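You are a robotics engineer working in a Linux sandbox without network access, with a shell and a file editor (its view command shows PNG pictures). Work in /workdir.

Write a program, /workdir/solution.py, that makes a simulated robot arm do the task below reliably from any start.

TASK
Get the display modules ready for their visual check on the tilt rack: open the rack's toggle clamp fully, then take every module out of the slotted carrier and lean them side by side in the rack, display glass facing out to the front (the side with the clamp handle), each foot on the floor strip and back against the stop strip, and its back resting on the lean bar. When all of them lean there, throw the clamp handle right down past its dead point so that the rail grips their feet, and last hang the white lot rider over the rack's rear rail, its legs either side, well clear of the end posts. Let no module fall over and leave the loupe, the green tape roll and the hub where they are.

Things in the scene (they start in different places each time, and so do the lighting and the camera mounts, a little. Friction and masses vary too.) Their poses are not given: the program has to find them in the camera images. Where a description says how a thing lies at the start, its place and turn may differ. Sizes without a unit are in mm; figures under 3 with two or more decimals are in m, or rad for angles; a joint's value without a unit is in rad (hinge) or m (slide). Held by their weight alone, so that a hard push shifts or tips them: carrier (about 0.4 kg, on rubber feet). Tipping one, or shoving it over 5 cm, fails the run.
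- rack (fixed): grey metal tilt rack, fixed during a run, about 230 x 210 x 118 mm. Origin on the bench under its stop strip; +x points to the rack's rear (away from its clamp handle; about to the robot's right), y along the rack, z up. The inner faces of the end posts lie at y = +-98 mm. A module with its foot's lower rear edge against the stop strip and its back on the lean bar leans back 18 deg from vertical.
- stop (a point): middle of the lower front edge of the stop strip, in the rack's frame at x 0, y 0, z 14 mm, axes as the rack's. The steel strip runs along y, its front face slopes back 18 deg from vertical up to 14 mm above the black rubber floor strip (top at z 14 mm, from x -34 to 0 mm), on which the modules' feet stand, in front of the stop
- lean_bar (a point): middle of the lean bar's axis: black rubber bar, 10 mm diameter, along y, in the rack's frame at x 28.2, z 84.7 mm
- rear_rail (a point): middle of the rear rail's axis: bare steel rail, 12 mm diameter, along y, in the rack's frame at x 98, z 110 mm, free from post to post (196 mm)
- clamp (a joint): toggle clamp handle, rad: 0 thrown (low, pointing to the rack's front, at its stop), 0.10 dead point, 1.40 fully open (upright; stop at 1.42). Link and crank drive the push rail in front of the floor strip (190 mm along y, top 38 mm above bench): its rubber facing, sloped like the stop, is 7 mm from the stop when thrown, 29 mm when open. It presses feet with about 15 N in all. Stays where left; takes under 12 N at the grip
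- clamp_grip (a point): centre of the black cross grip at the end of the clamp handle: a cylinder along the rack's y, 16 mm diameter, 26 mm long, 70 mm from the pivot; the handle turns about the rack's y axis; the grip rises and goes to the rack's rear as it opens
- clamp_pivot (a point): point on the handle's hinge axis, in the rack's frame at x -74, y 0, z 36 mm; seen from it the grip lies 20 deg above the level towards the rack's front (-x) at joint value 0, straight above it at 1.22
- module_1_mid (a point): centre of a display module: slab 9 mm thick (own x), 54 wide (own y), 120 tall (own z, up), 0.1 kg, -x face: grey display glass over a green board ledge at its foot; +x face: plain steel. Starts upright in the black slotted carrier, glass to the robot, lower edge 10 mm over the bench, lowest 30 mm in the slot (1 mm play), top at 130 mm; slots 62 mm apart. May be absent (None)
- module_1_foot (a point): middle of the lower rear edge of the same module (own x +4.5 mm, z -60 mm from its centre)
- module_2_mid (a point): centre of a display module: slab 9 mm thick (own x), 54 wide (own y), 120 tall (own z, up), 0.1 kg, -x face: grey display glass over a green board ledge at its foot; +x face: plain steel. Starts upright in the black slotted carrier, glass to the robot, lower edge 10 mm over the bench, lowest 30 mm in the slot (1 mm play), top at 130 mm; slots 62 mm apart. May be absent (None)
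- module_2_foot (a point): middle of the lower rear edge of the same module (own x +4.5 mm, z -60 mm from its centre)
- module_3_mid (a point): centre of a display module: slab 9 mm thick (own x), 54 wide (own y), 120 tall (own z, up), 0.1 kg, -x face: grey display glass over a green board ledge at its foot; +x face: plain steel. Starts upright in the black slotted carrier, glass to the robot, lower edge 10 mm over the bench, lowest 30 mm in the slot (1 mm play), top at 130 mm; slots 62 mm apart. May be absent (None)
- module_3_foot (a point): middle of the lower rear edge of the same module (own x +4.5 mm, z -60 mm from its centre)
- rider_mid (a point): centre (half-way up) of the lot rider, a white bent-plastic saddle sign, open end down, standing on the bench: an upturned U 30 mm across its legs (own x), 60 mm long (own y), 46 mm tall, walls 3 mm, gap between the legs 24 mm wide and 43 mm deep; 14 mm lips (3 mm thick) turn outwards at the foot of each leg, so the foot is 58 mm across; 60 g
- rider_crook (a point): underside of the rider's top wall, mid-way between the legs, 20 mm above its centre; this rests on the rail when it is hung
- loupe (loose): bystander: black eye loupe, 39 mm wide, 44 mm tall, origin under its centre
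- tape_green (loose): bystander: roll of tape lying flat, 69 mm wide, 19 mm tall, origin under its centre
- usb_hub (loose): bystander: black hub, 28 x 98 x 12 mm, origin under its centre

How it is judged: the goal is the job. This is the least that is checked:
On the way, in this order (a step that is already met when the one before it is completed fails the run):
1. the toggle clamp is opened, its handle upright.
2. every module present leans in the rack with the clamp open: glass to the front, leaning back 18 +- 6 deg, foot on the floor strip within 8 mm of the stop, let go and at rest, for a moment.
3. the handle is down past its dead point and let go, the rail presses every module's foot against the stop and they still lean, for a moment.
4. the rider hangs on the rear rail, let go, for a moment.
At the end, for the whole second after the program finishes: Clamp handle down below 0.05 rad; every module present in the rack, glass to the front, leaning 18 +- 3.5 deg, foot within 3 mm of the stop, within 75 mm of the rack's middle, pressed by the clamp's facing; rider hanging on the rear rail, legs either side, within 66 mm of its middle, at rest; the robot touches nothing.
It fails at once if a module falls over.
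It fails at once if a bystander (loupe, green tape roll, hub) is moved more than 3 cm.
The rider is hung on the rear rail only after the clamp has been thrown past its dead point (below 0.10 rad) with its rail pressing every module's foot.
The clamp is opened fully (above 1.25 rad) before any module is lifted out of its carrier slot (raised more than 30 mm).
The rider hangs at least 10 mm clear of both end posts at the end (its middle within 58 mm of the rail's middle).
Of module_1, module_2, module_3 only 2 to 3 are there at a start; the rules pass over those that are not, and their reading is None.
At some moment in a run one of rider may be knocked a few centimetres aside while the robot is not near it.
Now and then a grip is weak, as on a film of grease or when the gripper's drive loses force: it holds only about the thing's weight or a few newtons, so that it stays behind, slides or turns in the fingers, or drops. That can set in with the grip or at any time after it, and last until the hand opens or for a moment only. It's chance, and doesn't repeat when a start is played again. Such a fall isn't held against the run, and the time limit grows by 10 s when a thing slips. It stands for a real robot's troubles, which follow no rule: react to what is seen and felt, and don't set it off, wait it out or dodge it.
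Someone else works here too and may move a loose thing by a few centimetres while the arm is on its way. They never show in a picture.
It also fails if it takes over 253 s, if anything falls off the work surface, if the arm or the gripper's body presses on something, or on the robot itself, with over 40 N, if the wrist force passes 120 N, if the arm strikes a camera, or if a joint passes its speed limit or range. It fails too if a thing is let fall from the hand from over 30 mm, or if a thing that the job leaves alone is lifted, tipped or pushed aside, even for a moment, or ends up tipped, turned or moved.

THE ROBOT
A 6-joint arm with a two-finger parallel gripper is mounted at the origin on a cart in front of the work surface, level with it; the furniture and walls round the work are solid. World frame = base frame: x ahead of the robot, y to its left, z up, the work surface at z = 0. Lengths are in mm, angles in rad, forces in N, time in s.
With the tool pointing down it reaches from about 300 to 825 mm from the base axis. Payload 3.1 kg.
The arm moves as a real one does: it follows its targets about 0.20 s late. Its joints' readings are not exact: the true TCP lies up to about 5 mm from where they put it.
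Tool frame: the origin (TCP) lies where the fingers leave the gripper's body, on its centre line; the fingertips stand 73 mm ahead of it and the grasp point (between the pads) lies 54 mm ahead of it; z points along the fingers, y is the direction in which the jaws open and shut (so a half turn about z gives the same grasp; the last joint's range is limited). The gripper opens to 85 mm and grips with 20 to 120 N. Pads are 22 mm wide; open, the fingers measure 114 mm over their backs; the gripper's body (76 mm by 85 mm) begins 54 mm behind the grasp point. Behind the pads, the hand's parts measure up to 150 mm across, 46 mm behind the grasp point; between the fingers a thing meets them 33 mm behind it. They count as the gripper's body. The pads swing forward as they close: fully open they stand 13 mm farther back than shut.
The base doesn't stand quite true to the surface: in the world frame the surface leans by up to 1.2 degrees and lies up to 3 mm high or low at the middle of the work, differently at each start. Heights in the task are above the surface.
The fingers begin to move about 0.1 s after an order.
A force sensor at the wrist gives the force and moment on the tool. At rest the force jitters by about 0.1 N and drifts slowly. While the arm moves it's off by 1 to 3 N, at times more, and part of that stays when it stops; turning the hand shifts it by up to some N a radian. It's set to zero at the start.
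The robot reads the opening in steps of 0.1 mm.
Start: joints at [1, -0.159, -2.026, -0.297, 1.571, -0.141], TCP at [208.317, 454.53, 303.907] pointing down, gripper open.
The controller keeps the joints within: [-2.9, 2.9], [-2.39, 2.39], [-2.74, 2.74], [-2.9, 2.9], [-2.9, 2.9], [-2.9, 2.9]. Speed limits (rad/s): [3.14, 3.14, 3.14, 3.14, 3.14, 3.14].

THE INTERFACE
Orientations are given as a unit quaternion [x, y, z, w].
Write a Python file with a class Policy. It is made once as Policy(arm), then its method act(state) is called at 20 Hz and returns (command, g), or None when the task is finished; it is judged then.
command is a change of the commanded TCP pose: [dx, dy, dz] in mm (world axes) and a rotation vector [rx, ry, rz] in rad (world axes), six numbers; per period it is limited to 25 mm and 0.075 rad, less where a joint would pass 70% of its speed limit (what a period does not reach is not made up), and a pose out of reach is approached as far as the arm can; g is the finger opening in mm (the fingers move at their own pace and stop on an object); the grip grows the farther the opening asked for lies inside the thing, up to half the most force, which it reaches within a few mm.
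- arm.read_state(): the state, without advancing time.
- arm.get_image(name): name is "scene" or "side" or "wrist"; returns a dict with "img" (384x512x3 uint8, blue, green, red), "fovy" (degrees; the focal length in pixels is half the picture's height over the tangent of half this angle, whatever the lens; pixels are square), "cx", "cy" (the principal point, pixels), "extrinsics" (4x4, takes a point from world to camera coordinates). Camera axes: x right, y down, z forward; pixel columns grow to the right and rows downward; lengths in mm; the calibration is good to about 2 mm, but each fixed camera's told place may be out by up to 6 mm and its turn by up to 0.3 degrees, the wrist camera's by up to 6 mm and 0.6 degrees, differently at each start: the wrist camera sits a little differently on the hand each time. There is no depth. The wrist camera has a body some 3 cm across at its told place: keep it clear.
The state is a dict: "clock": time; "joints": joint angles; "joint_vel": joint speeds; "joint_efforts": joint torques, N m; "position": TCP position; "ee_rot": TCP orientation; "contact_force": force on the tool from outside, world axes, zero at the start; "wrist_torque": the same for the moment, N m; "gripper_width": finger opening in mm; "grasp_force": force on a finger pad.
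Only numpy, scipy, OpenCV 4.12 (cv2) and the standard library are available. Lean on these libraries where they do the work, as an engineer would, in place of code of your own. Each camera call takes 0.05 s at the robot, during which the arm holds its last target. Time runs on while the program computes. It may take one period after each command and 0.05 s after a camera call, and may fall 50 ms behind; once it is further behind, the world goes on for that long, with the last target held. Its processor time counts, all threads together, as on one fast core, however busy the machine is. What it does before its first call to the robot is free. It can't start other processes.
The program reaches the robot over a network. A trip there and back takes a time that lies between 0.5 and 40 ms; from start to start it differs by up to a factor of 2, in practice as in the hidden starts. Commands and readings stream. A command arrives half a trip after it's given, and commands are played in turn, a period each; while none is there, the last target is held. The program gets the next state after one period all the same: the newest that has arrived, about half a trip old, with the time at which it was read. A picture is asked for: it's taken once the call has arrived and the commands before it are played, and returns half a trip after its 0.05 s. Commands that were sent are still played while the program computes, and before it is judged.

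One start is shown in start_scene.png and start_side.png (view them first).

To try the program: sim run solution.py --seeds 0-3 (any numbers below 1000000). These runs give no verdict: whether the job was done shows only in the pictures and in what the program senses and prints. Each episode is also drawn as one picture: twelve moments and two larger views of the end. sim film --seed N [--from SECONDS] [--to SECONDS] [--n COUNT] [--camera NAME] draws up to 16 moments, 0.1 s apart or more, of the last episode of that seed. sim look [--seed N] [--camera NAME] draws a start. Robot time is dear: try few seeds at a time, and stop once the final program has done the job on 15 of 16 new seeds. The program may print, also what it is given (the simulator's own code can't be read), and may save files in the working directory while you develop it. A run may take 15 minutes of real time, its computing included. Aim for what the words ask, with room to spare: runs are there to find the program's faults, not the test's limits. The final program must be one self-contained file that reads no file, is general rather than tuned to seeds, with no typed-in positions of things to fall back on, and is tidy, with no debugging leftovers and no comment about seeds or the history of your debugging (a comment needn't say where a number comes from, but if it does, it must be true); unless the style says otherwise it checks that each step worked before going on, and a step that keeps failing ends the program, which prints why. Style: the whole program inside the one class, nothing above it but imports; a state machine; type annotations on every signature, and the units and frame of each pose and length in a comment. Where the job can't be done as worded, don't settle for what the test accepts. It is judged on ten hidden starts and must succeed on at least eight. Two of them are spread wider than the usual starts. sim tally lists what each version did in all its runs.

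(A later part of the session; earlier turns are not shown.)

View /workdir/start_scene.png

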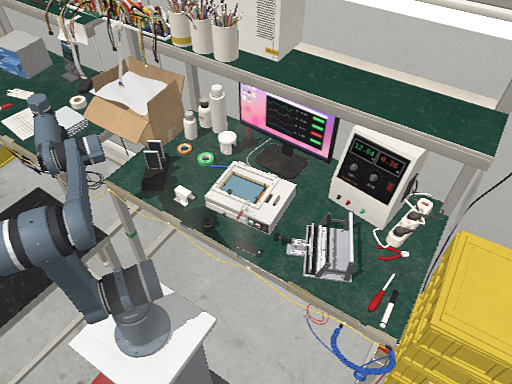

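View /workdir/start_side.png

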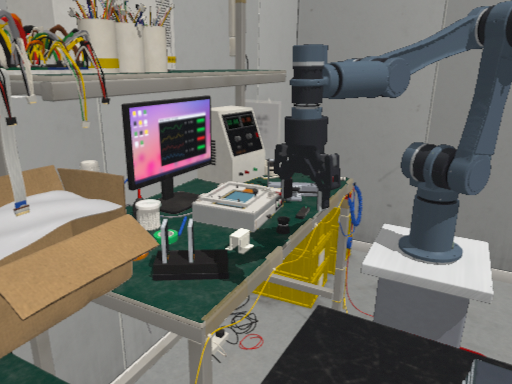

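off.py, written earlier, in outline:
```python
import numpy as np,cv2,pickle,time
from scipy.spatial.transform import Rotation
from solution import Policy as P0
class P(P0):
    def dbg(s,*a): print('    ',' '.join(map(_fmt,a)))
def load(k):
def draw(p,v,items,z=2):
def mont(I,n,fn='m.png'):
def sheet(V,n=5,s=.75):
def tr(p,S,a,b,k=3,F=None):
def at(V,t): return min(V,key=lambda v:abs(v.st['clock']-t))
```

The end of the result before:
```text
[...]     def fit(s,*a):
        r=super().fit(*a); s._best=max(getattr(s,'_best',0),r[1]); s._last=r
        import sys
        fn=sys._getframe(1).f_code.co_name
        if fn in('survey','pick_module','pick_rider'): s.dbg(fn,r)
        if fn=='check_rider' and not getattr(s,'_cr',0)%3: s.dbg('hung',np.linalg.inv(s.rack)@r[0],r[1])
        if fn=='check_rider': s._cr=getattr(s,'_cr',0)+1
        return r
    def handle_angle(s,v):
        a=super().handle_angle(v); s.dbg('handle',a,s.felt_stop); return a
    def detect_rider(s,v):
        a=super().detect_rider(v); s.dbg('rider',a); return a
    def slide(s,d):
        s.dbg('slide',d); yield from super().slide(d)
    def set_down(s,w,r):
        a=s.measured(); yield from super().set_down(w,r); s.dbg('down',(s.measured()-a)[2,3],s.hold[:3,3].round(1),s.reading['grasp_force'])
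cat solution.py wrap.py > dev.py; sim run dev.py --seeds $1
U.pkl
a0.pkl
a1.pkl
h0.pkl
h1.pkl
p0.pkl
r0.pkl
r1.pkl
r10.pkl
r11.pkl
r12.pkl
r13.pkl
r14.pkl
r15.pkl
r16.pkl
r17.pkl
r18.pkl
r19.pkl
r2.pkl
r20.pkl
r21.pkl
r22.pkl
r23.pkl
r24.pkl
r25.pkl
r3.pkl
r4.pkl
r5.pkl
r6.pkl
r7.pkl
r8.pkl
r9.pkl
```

```bash
cd /workdir && sim film --help; sim film --seed 104 --n 2 --camera scene; sim film --seed 104 --n 2 --camera side; python3 -c "
import cv2,glob,os
for f in sorted(glob.glob('pics/*'),key=os.path.getmtime)[-2:]: print(f,cv2.imread(f).shape)"
```

View /workdir/pics/film_37_104.png

```text
usage: sim film [-h] [--seed SEED] [--from START] [--to STOP] [--n N]
                [--camera CAMERA]

options:
  -h, --help       show this help message and exit
  --seed SEED
  --from START
  --to STOP
  --n N
  --camera CAMERA
picture: /workdir/pics/part_4_104.png
picture: /workdir/pics/part_5_104.png
pics/part_4_104.png (450, 1200, 3)
pics/part_5_104.png (450, 1200, 3)
```

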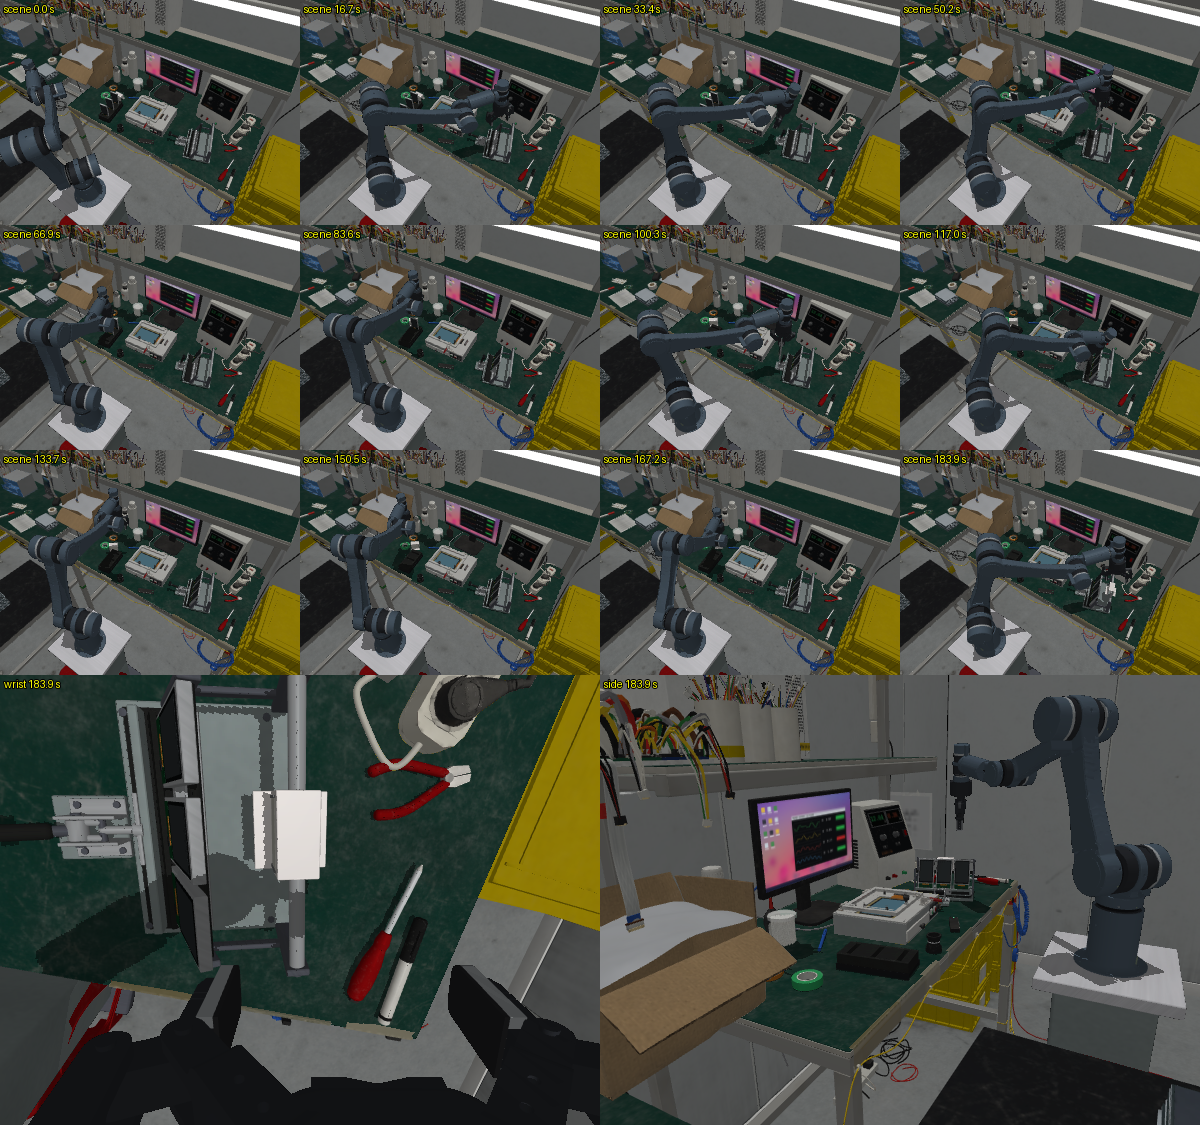

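```bash
cd /workdir && cat > df.py <<'E'
import sys,subprocess,cv2,numpy as np
rows=[]
for s in sys.argv[1:]:
    f=subprocess.run(f'sim film --seed {s} --n 2 --camera side',shell=True,capture_output=True,text=True).stdout.split()[-1]
    im=cv2.imread(f);a,b=im[190:350,130:410],im[190:350,730:1010]
    d=np.clip(4*cv2.absdiff(a,b).astype(int),0,255).astype(np.uint8)
    r=cv2.resize(np.hstack([cv2.convertScaleAbs(a,alpha=1.8),cv2.convertScaleAbs(b,alpha=1.8),d]),None,fx=2,fy=2,interpolation=cv2.INTER_CUBIC);cv2.putText(r,s,(5,25),0,.8,(0,0,255),2);rows.append(r)
cv2.imwrite('m1.png',np.vstack(rows[:4]))
if rows[4:]:cv2.imwrite('m2.png',np.vstack(rows[4:]))
E
python3 df.py 100 101 102 103 104 105 106 107
```

View /workdir/m1.png

View /workdir/m2.png

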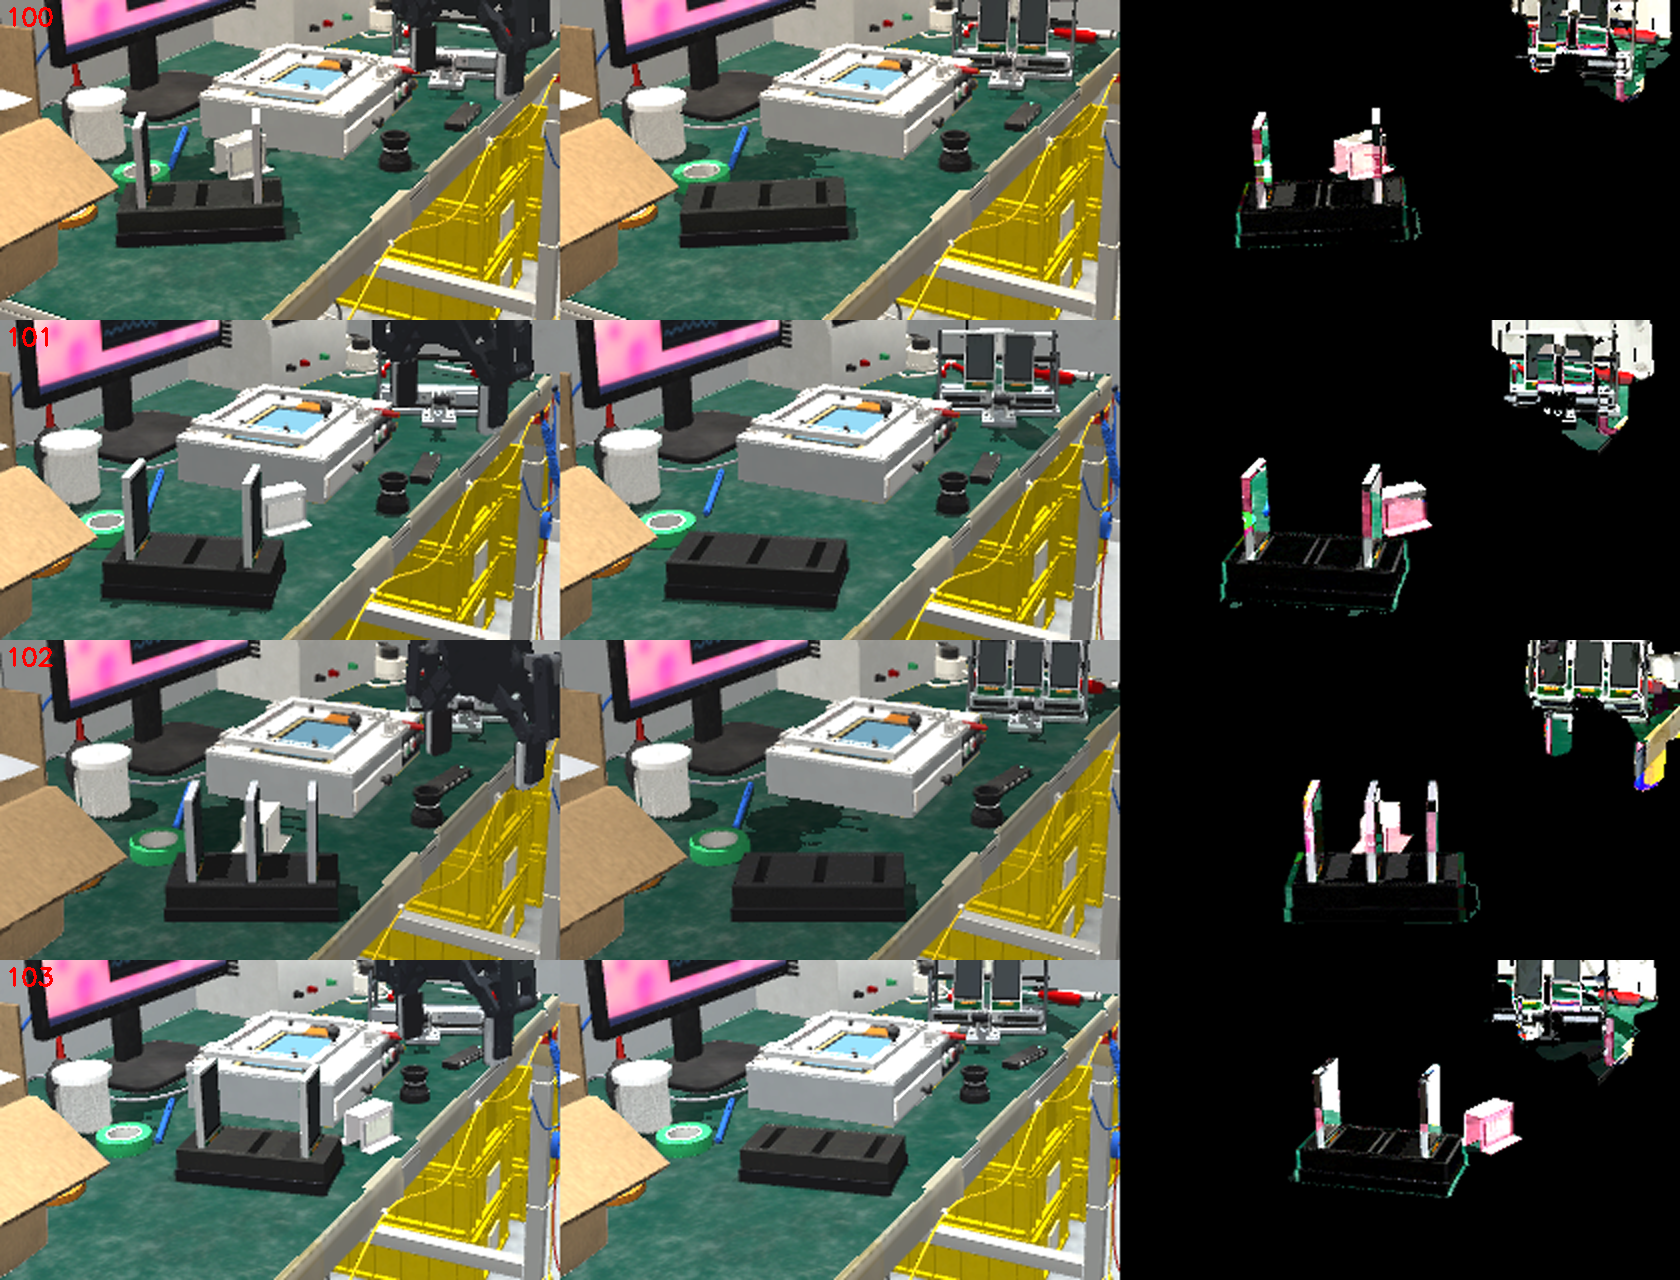

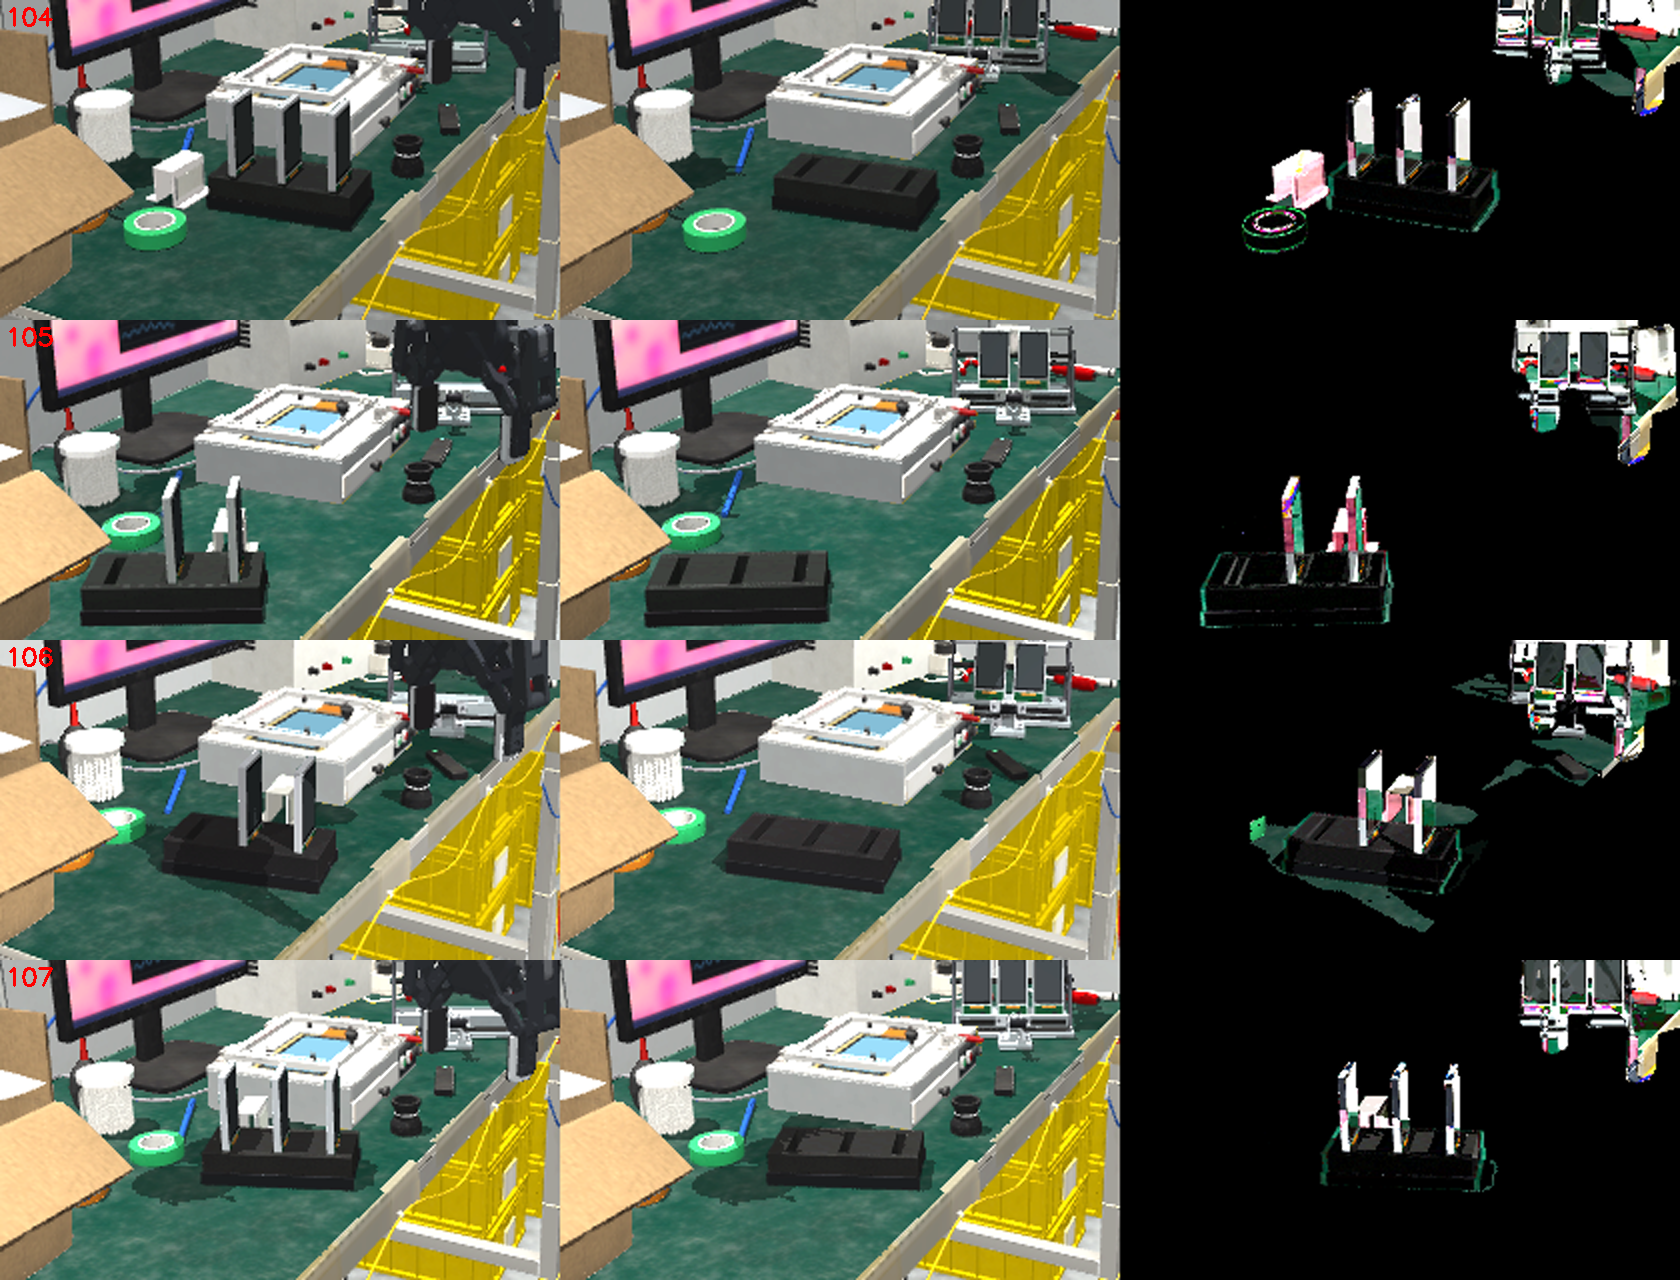

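```bash
cd /workdir && cat > t9.py <<'E'
from off import *
import sys
for k in eval(sys.argv[1]):
    p,V,S,says=load(k)
    t=[(s[1],says[i+1][1]) for i,s in enumerate(says[:-1]) if s[2]=='pick module']
    for a,b in t[:int(sys.argv[2])]:
        i=[j for j,s in enumerate(S) if s[1]['clock']>a and s[3]==0][0]
        G=S[i][2];print('log',k,a,(np.linalg.inv(p.bench)@G)[:3,3]); Gi=np.linalg.inv(G);f0=np.array(S[i][1]['contact_force'])
        for _,st,g,o in S[i-10:i+62:2]:
            p.reading=st;m=Gi@p.measured_world()
            print('%.2f'%st['clock'],m[:3,3].round(2),(Rotation.from_matrix(m[:3,:3]).as_rotvec()*1000).round(1),(Gi@g)[2,3].round(1),(Gi[:3,:3]@(st['contact_force']-f0)).round(1),'%.0f %.1f %.0f'%(o,st['gripper_width'],st['grasp_force']))
        print('tool y in world',G[:3,1])
E
python3 t9.py "[22,24]" 2; sim film --seed 102 --from 42 --to 47 --n 16 --camera side
```

```text
log 22 39.9833 [461.79 350.29 173.  ]
44.44 [-0.09  0.11 -5.57] [0.1 0.2 0.4] -0.7 [ 0.1 -0.3  0.3] 32 32.0 0
44.54 [-0.07  0.11 -3.45] [0.1 0.2 0.4] -0.1 [ 0.2 -0.1  0.1] 32 32.0 0
44.64 [-0.07  0.1  -1.87] [0.1 0.2 0.4] 0.0 [ 0.2 -0.  -0. ] 32 32.0 0
44.74 [-0.08  0.1  -0.87] [0.1 0.2 0.4] 0.0 [-0.2  0.   0.2] 32 32.0 0
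44.84 [-0.08  0.11 -0.4 ] [-0.   0.2  0.4] 0.0 [0.1 0.1 0.1] 32 32.0 0
44.94 [-0.08  0.12 -0.22] [-0.1  0.2  0.4] 0.0 [0. 0. 0.] 0 32.0 0
45.04 [-0.07  0.12 -0.14] [-0.1  0.2  0.4] 0.0 [ 0.1 -0.  -0. ] 0 32.0 0
45.14 [-0.07  0.11 -0.12] [-0.1  0.2  0.4] 0.0 [0.2 0.  0.1] 0 23.7 0
45.24 [-0.08  0.11 -0.09] [-0.   0.2  0.4] 0.0 [ 0.1 -0.2 -1.9] 0 8.7 6
45.34 [-0.09  0.18 -0.22] [-0.5  0.2  0.4] 0.0 [ 0.  -0.1 -2.4] 0 7.9 61
45.44 [-0.08  0.18 -0.22] [-0.5  0.2  0.4] -0.2 [-0.   0.3 -1. ] 0 7.9 61
45.54 [-0.09  0.19 -0.23] [-0.5  0.2  0.4] -0.7 [-0.1  0.2 -0.8] 0 7.9 61
45.64 [-0.07  0.19 -0.22] [-0.5  0.2  0.4] -1.4 [-0.1  0.3 -0.6] 0 7.9 61
45.74 [-0.08  0.19 -0.23] [-0.5  0.2  0.4] -2.3 [-0.   0.2 -0.7] 0 7.9 61
45.84 [-0.08  0.19 -0.23] [-0.5  0.2  0.4] -3.3 [-0.   0.3 -0.7] 0 7.9 61
45.94 [-0.09  0.11 -0.2 ] [0.2 0.2 0.4] -4.5 [-0.1  0.9 -2. ] 0 7.9 61
46.04 [-0.08 -0.29 -0.19] [2.3 0.3 0.4] -5.8 [-0.   1.3 -3.3] 0 7.9 62
46.14 [-0.12 -1.02 -0.25] [5.3 0.6 0.6] -7.3 [0.  3.7 0.7] 0 7.9 61
46.24 [-0.18 -1.9  -0.45] [8.5 0.7 0.8] -9.0 [0.1 2.4 3.3] 0 7.9 61
46.34 [-0.18 -1.75 -2.67] [7.4 0.6 0.8] -10.9 [ 0.3 -0.3  1.6] 0 7.9 61
46.44 [-0.2  -1.03 -5.84] [4.3 0.5 0.7] -13.4 [ 0.3 -0.3  1.4] 0 7.9 61
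46.54 [-0.21 -0.58 -8.54] [2.5 0.5 0.7] -16.7 [0.3 0.2 1.1] 0 7.9 61
46.64 [ -0.21  -0.49 -10.96] [2.3 0.4 0.7] -20.7 [-0.2 -0.4  1.7] 0 7.9 61
46.74 [ -0.22  -0.42 -13.9 ] [2.1 0.4 0.7] -25.4 [ 0.3 -1.   2.3] 0 7.9 61
46.84 [ -0.21  -0.36 -17.46] [2.  0.4 0.7] -30.9 [-0.2 -1.3  2.5] 0 7.9 61
46.94 [ -0.22  -0.29 -21.78] [1.8 0.4 0.7] -36.4 [ 0.4 -1.6  2.5] 0 7.9 61
47.04 [ -0.23  -0.22 -26.81] [1.6 0.4 0.7] -39.9 [ 0.5 -1.6  2.3] 0 7.9 61
47.14 [ -0.25   0.27 -32.74] [-0.7  0.3  0.7] -41.4 [-0.3  0.7  1.4] 0 7.9 61
47.24 [ -0.26   0.8  -38.23] [-3.3  0.2  0.7] -45.2 [ 0.2 -0.   1.3] 0 7.9 61
47.34 [ -0.35   0.38 -40.31] [-1.4 -0.3  0.7] -56.1 [-0.1 -0.1  1.5] 0 7.9 61
47.44 [ -0.35  -0.03 -43.04] [ 1.  -0.2  0.7] -72.5 [-0.2 -0.   2.1] 0 7.9 61
47.54 [ -0.36  -0.07 -50.38] [ 1.7 -0.2  0.8] -91.7 [-0.1 -0.2  1.9] 0 7.9 61
47.64 [ -0.37   0.19 -63.09] [ 1.1 -0.2  0.7] -110.9 [ 0.1 -0.5  2.3] 0 7.9 61
47.74 [ -0.38   0.46 -79.58] [ 0.3 -0.2  0.7] -127.3 [-0.2  0.1  2.1] 0 7.9 61
47.84 [ -0.39   0.7  -97.87] [-0.8 -0.3  0.7] -138.2 [0.3 0.  1.8] 0 7.9 61
47.94 [  -0.39    0.79 -115.3 ] [-2.  -0.3  0.7] -142.0 [0.3 0.4 1.1] 0 7.9 61
tool y in world [ 0.84  0.54 -0.01]
log 22 59.8333 [512.52 382.71 173.  ]
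66.33 [-0.17  0.11 -5.56] [0.1 0.2 0.5] -0.7 [-0.1 -0.   0.3] 32 32.0 0
66.43 [-0.17  0.1  -3.44] [0.1 0.2 0.5] -0.1 [ 0.1 -0.2 -0.1] 32 32.0 0
66.53 [-0.16  0.1  -1.86] [0.1 0.2 0.5] 0.0 [ 0.2 -0.1 -0.1] 32 32.0 0
66.63 [-0.16  0.1  -0.86] [0.1 0.2 0.5] 0.0 [ 0.  -0.1 -0. ] 32 32.0 0
66.73 [-0.17  0.11 -0.4 ] [-0.   0.2  0.6] 0.0 [-0.   0.1  0. ] 32 32.0 0
66.83 [-0.17  0.12 -0.22] [-0.1  0.2  0.5] 0.0 [0. 0. 0.] 0 32.0 0
66.93 [-0.16  0.13 -0.15] [-0.1  0.2  0.5] 0.0 [ 0.  -0.1  0. ] 0 32.0 0
67.03 [-0.16  0.12 -0.11] [-0.1  0.2  0.5] 0.0 [0.  0.1 0.2] 0 23.7 0
67.13 [-0.16  0.11 -0.09] [-0.   0.2  0.6] 0.0 [ 0.1 -0.5 -2. ] 0 8.7 6
67.23 [-0.17  0.18 -0.22] [-0.5  0.2  0.5] 0.0 [ 0.1 -0.3 -1.9] 0 7.9 61
67.33 [-0.17  0.19 -0.23] [-0.5  0.2  0.5] -0.2 [-0.   0.  -0.6] 0 7.9 61
67.43 [-0.18  0.19 -0.22] [-0.5  0.2  0.5] -0.7 [ 0.   0.  -0.5] 0 7.9 61
67.53 [-0.17  0.19 -0.23] [-0.5  0.2  0.5] -1.4 [ 0.   0.1 -0.6] 0 7.9 61
67.63 [-0.17  0.2  -0.24] [-0.5  0.2  0.5] -2.3 [-0.   0.2 -0.6] 0 7.9 61
67.73 [-0.17  0.19 -0.23] [-0.5  0.2  0.5] -3.3 [-0.1  0.  -0.5] 0 7.9 61
67.83 [-0.17  0.15 -0.22] [-0.1  0.2  0.5] -4.5 [-0.1  1.  -0.9] 0 7.9 61
67.93 [-0.18 -0.07 -0.18] [1.6 0.3 0.5] -5.8 [-0.   1.7 -4.8] 0 7.9 62
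68.03 [-0.15 -0.77 -0.23] [4.5 0.4 0.7] -7.3 [ 0.1  3.6 -0.8] 0 7.9 61
68.13 [-0.3  -1.61 -0.26] [8.  0.9 1. ] -9.0 [0.2 2.3 2.5] 0 7.9 61
68.23 [-0.29 -2.   -1.36] [9.4 1.  0.9] -10.9 [0.3 1.4 2.8] 0 7.9 61
68.33 [-0.32 -1.15 -5.09] [5.4 0.8 0.9] -13.4 [ 0.1 -0.2  1.2] 0 7.9 61
68.43 [-0.34 -0.7  -8.09] [3.4 0.6 0.9] -16.7 [ 0.5 -0.4  2. ] 0 7.9 61
68.53 [ -0.44  -0.64 -10.48] [3.2 0.1 1. ] -20.7 [-0.2 -0.9  2.5] 0 7.9 61
68.63 [ -0.45  -0.56 -13.46] [3.  0.1 0.9] -25.4 [-0.1 -1.3  2.9] 0 7.9 61
68.73 [ -0.44  -0.48 -17.1 ] [2.8 0.1 0.9] -30.9 [ 0.2 -1.9  3. ] 0 7.9 61
68.83 [ -0.44  -0.35 -21.54] [2.3 0.1 0.9] -36.4 [ 0.2 -1.8  3.3] 0 7.9 61
68.93 [ -0.45  -0.11 -26.96] [1.2 0.  0.9] -39.9 [-0.2 -1.6  2.9] 0 7.9 61
69.03 [ -0.49   0.46 -33.16] [-1.6 -0.1  0.9] -41.4 [-0.1  0.2  1.3] 0 7.9 61
69.13 [ -0.47   0.87 -38.59] [-3.9 -0.1  0.9] -45.2 [-0.2  0.3  1.3] 0 7.9 61
69.23 [ -0.47   0.43 -40.48] [-1.7 -0.1  0.9] -56.1 [0.1 0.2 1.5] 0 7.9 61
69.33 [ -0.48   0.   -43.04] [0.9 0.  0.9] -72.5 [0.2 0.2 2.4] 0 7.9 61
69.43 [ -0.49  -0.05 -50.31] [1.7 0.1 0.9] -91.7 [-0.1  0.   2.2] 0 7.9 61
69.53 [ -0.49   0.21 -63.14] [1.  0.  0.9] -110.9 [-0.   1.   2.1] 0 7.9 61
69.63 [ -0.48   0.48 -79.71] [0.1 0.  0.9] -127.3 [-0.2  0.3  1.8] 0 7.9 61
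69.73 [ -0.5    0.7  -98.07] [-1.  -0.   0.9] -138.2 [-0.5  0.5  1.5] 0 7.9 61
69.83 [  -0.53    0.78 -115.55] [-2.3 -0.1  1. ] -142.0 [0.  0.8 0.8] 0 7.9 61
tool y in world [ 0.84  0.54 -0.01]
log 24 39.3 [540.3  251.42 173.  ]
43.85 [ 0.02  0.15 -5.77] [0.3 0.4 0.4] -0.7 [ 0.2 -0.4  0.1] 32 32.0 0
43.95 [ 0.02  0.15 -3.62] [0.3 0.4 0.4] -0.1 [-0.   0.2 -0.1] 32 32.0 0
44.05 [ 0.01  0.14 -1.99] [0.3 0.4 0.4] 0.0 [ 0.1  0.  -0. ] 32 32.0 0
44.15 [ 0.01  0.13 -0.94] [0.3 0.4 0.4] 0.0 [ 0.  -0.1  0.1] 32 32.0 0
44.25 [ 0.02  0.15 -0.44] [0.2 0.4 0.4] 0.0 [ 0.  -0.1  0. ] 32 32.0 0
44.35 [ 0.03  0.16 -0.26] [0.1 0.4 0.4] 0.0 [0. 0. 0.] 0 32.0 0
44.45 [ 0.03  0.17 -0.18] [0.1 0.4 0.4] 0.0 [ 0.1  0.1 -0. ] 0 32.0 0
44.55 [ 0.02  0.16 -0.14] [0.1 0.4 0.4] 0.0 [ 0.   0.2 -0. ] 0 24.8 0
44.65 [ 0.02  0.15 -0.1 ] [0.2 0.4 0.4] 0.0 [ 0.1  0.1 -0. ] 0 10.0 0
44.75 [ 0.05  0.19 -0.23] [-0.2  0.5  0.4] 0.0 [-0.2 -0.6 -1.8] 0 8.1 61
44.85 [ 0.06  0.21 -0.24] [-0.3  0.5  0.4] -0.2 [ 0.1  0.2 -0.8] 0 8.1 61
44.95 [ 0.05  0.22 -0.24] [-0.3  0.5  0.4] -0.7 [ 0.1  0.2 -0.6] 0 8.1 61
45.05 [ 0.05  0.23 -0.25] [-0.3  0.5  0.4] -1.4 [ 0.1  0.2 -0.7] 0 8.1 61
45.15 [ 0.05  0.23 -0.24] [-0.3  0.5  0.4] -2.3 [ 0.1  0.1 -0.7] 0 8.1 61
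45.25 [ 0.05  0.22 -0.24] [-0.3  0.6  0.4] -3.3 [ 0.1  0.2 -0.6] 0 8.1 61
45.35 [ 0.03  0.18 -0.24] [0.2 0.4 0.4] -4.5 [ 0.   0.6 -1.4] 0 8.1 61
45.45 [-0.08 -0.06 -0.2 ] [ 1.9 -0.2  0.4] -5.8 [ 0.5  1.6 -4.9] 0 8.1 62
45.55 [-0.35 -0.77 -0.22] [ 4.7 -1.1  0.6] -7.3 [ 0.9  2.7 -0.9] 0 8.1 61
45.65 [-0.62 -1.65 -0.31] [ 8.1 -2.3  0.5] -9.0 [0.6 1.6 2.2] 0 8.1 61
45.75 [-0.79 -1.63 -2.04] [ 7.8 -3.2  0.5] -10.9 [-0.2  0.6  1.4] 0 8.1 61
45.85 [-0.52 -0.83 -5.47] [ 4.2 -2.1  0.5] -13.4 [0.1 0.6 1.5] 0 8.1 61
45.95 [-0.32 -0.57 -8.06] [ 3.  -1.4  0.4] -16.7 [ 0.3 -0.8  1.5] 0 8.1 61
46.05 [ -0.13  -0.52 -10.48] [ 3.  -0.3  0.4] -20.7 [ 0.1 -0.8  2. ] 0 8.1 61
46.15 [  0.27  -0.46 -13.64] [2.9 2.  0.3] -25.4 [ 0.2 -1.   2.1] 0 8.1 61
46.25 [  0.55  -0.47 -17.29] [ 2.5  2.1 -0.1] -30.9 [-0.  -1.6  2.2] 0 8.1 61
46.35 [  0.97  -0.55 -21.68] [ 1.9  1.6 -1. ] -36.4 [-0.2 -1.   2.1] 0 8.1 61
46.45 [  1.62  -0.7  -26.82] [ 1.   1.1 -2.3] -39.9 [-0.2 -1.4  1.8] 0 8.1 60
46.55 [  1.71  -0.39 -32.58] [-0.7  1.1 -2.4] -41.4 [-0.1  0.2  1.1] 0 8.1 61
46.65 [  1.24   0.1  -37.59] [-2.   1.5 -1.4] -45.2 [0.2 0.3 0.8] 0 8.1 61
46.75 [  0.72   0.05 -39.98] [-0.8  1.1 -0.6] -56.1 [ 0.1 -0.2  1.2] 0 8.1 61
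46.85 [  0.3   -0.15 -42.56] [ 1.3  0.4 -0.1] -72.5 [-0.1  0.1  1.9] 0 8.1 61
46.95 [  0.03  -0.1  -49.45] [ 1.9 -0.4  0.3] -91.7 [ 0.3 -0.   1.7] 0 8.1 61
47.05 [  0.05   0.18 -61.85] [ 1.3 -0.2  0.4] -110.9 [-0.1  0.7  1.2] 0 8.1 61
47.15 [  0.13   0.43 -78.11] [0.6 0.  0.4] -127.3 [0.7 0.6 0.7] 0 8.1 61
47.25 [  0.21   0.65 -96.38] [-0.5  0.4  0.4] -138.2 [0.1 1.  1.2] 0 8.1 61
47.35 [   0.25    0.74 -114.  ] [-1.7  0.8  0.4] -142.0 [ 0.1 -0.3  1.3] 0 8.1 61
tool y in world [ 1.   -0.01 -0.03]
log 24 59.4083 [599.76 250.35 173.  ]
65.55 [ 0.02  0.14 -5.77] [0.3 0.5 0.4] -0.7 [-0.1 -0.2 -0.4] 32 32.0 0
65.65 [ 0.02  0.14 -3.61] [0.3 0.5 0.4] -0.1 [ 0.   0.2 -0.5] 32 32.0 0
65.75 [ 0.03  0.13 -1.98] [0.3 0.5 0.4] 0.0 [-0.1 -0.1 -0.3] 32 32.0 0
65.85 [-0.07  0.17 -0.94] [ 0.1 -0.   0.4] 0.0 [-0.2 -0.1 -0. ] 32 32.0 0
65.95 [-0.06  0.17 -0.44] [ 0.1 -0.   0.4] 0.0 [-0.1  0.1 -0.1] 32 32.0 0
66.05 [-0.05  0.18 -0.26] [-0.   0.   0.4] 0.0 [0. 0. 0.] 0 32.0 0
66.15 [-0.07  0.19 -0.17] [-0.  -0.   0.4] 0.0 [-0.   0.  -0.2] 0 32.0 0
66.25 [-0.07  0.19 -0.14] [-0.  -0.   0.4] 0.0 [ 0.1  0.  -0.1] 0 24.8 0
66.35 [-0.06  0.17 -0.09] [ 0.1 -0.   0.4] 0.0 [ 0.  -0.1 -0.1] 0 10.0 0
66.45 [-0.05  0.19 -0.23] [-0.2  0.   0.3] 0.0 [-0.1 -0.5  0.1] 0 8.1 61
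66.55 [-0.05  0.23 -0.23] [-0.3  0.1  0.3] -0.2 [-0.1 -0.1 -0.6] 0 8.1 61
66.65 [-0.04  0.22 -0.24] [-0.3  0.1  0.3] -0.7 [ 0.1 -0.2 -0.8] 0 8.1 61
66.75 [-0.03  0.22 -0.24] [-0.3  0.1  0.3] -1.4 [-0.1 -0.2 -0.8] 0 8.1 61
66.85 [-0.03  0.23 -0.24] [-0.3  0.1  0.3] -2.3 [-0.  -0.1 -0.9] 0 8.1 61
66.95 [-0.04  0.23 -0.23] [-0.3  0.1  0.3] -3.3 [-0.1 -0.3 -0.8] 0 8.1 61
67.05 [-0.04  0.22 -0.23] [-0.3  0.1  0.3] -4.5 [ 0.1 -0.2 -0.9] 0 8.1 61
67.15 [-0.13  0.01 -0.19] [ 1.3 -0.4  0.4] -5.8 [ 0.2  0.8 -4.2] 0 8.1 61
67.25 [-0.27 -0.47 -0.22] [ 3.6 -1.   0.5] -7.3 [ 1.1  3.3 -2.3] 0 8.1 61
67.35 [-0.54 -1.35 -0.26] [ 7.3 -2.1  0.5] -9.0 [0.3 1.6 0.3] 0 8.1 61
67.45 [-0.76 -1.67 -1.22] [ 8.8 -3.1  0.5] -10.9 [0.  0.1 1.6] 0 8.1 61
67.55 [-0.5  -0.95 -4.79] [ 5.2 -2.1  0.4] -13.4 [-0.4  0.3  0.9] 0 8.1 61
67.65 [-0.31 -0.68 -7.56] [ 3.8 -1.5  0.3] -16.7 [-0.3 -0.8  1.3] 0 8.1 61
67.75 [ -0.14  -0.6  -10.15] [ 3.5 -0.6  0.3] -20.7 [-0.3 -1.2  1.9] 0 8.1 60
67.85 [  0.04  -0.44 -13.39] [ 2.6 -0.3  0.1] -25.4 [-0.2 -1.2  1.3] 0 8.1 60
67.95 [  0.19  -0.25 -17.37] [ 1.5 -0.  -0. ] -30.9 [ 0.  -0.8  1.8] 0 8.1 60
68.05 [  0.29  -0.17 -21.78] [ 1.   0.1 -0.1] -36.4 [ 0.2 -1.5  1.6] 0 8.1 60
68.15 [  0.41  -0.13 -26.83] [ 0.7  0.2 -0.3] -39.9 [-0.2 -1.   1.1] 0 8.1 60
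68.25 [  0.56   0.18 -32.65] [-1.   0.5 -0.5] -41.4 [-0.1  0.1  0.7] 0 8.1 61
68.35 [  0.65   0.37 -37.66] [-2.3  0.9 -0.5] -45.2 [ 0.1 -0.2  1. ] 0 8.1 61
68.45 [  0.53   0.15 -40.04] [-1.   0.5 -0.4] -56.1 [-0.3  0.   1.2] 0 8.1 61
68.55 [  0.39  -0.18 -42.5 ] [ 1.2 -0.2 -0.4] -72.5 [-0.2 -0.   1.6] 0 8.1 61
68.65 [  0.4   -0.26 -49.34] [ 2.1 -0.4 -0.4] -91.7 [ 0.1 -0.5  1.5] 0 8.1 61
68.75 [  0.5   -0.02 -61.83] [ 1.3 -0.2 -0.5] -110.9 [-0.2 -1.2  0.5] 0 8.1 61
68.85 [  0.57   0.24 -78.19] [ 0.5  0.1 -0.4] -127.3 [ 0.3 -0.7  1.4] 0 8.1 61
68.95 [  0.62   0.46 -96.51] [-0.6  0.4 -0.4] -138.2 [-0.5  0.4  1.5] 0 8.1 61
69.05 [   0.65    0.55 -114.19] [-1.9  0.8 -0.4] -142.0 [-0.3  0.1  0.8] 0 8.1 61
tool y in world [ 1.    0.   -0.03]
picture: /workdir/pics/part_14_102.png
```

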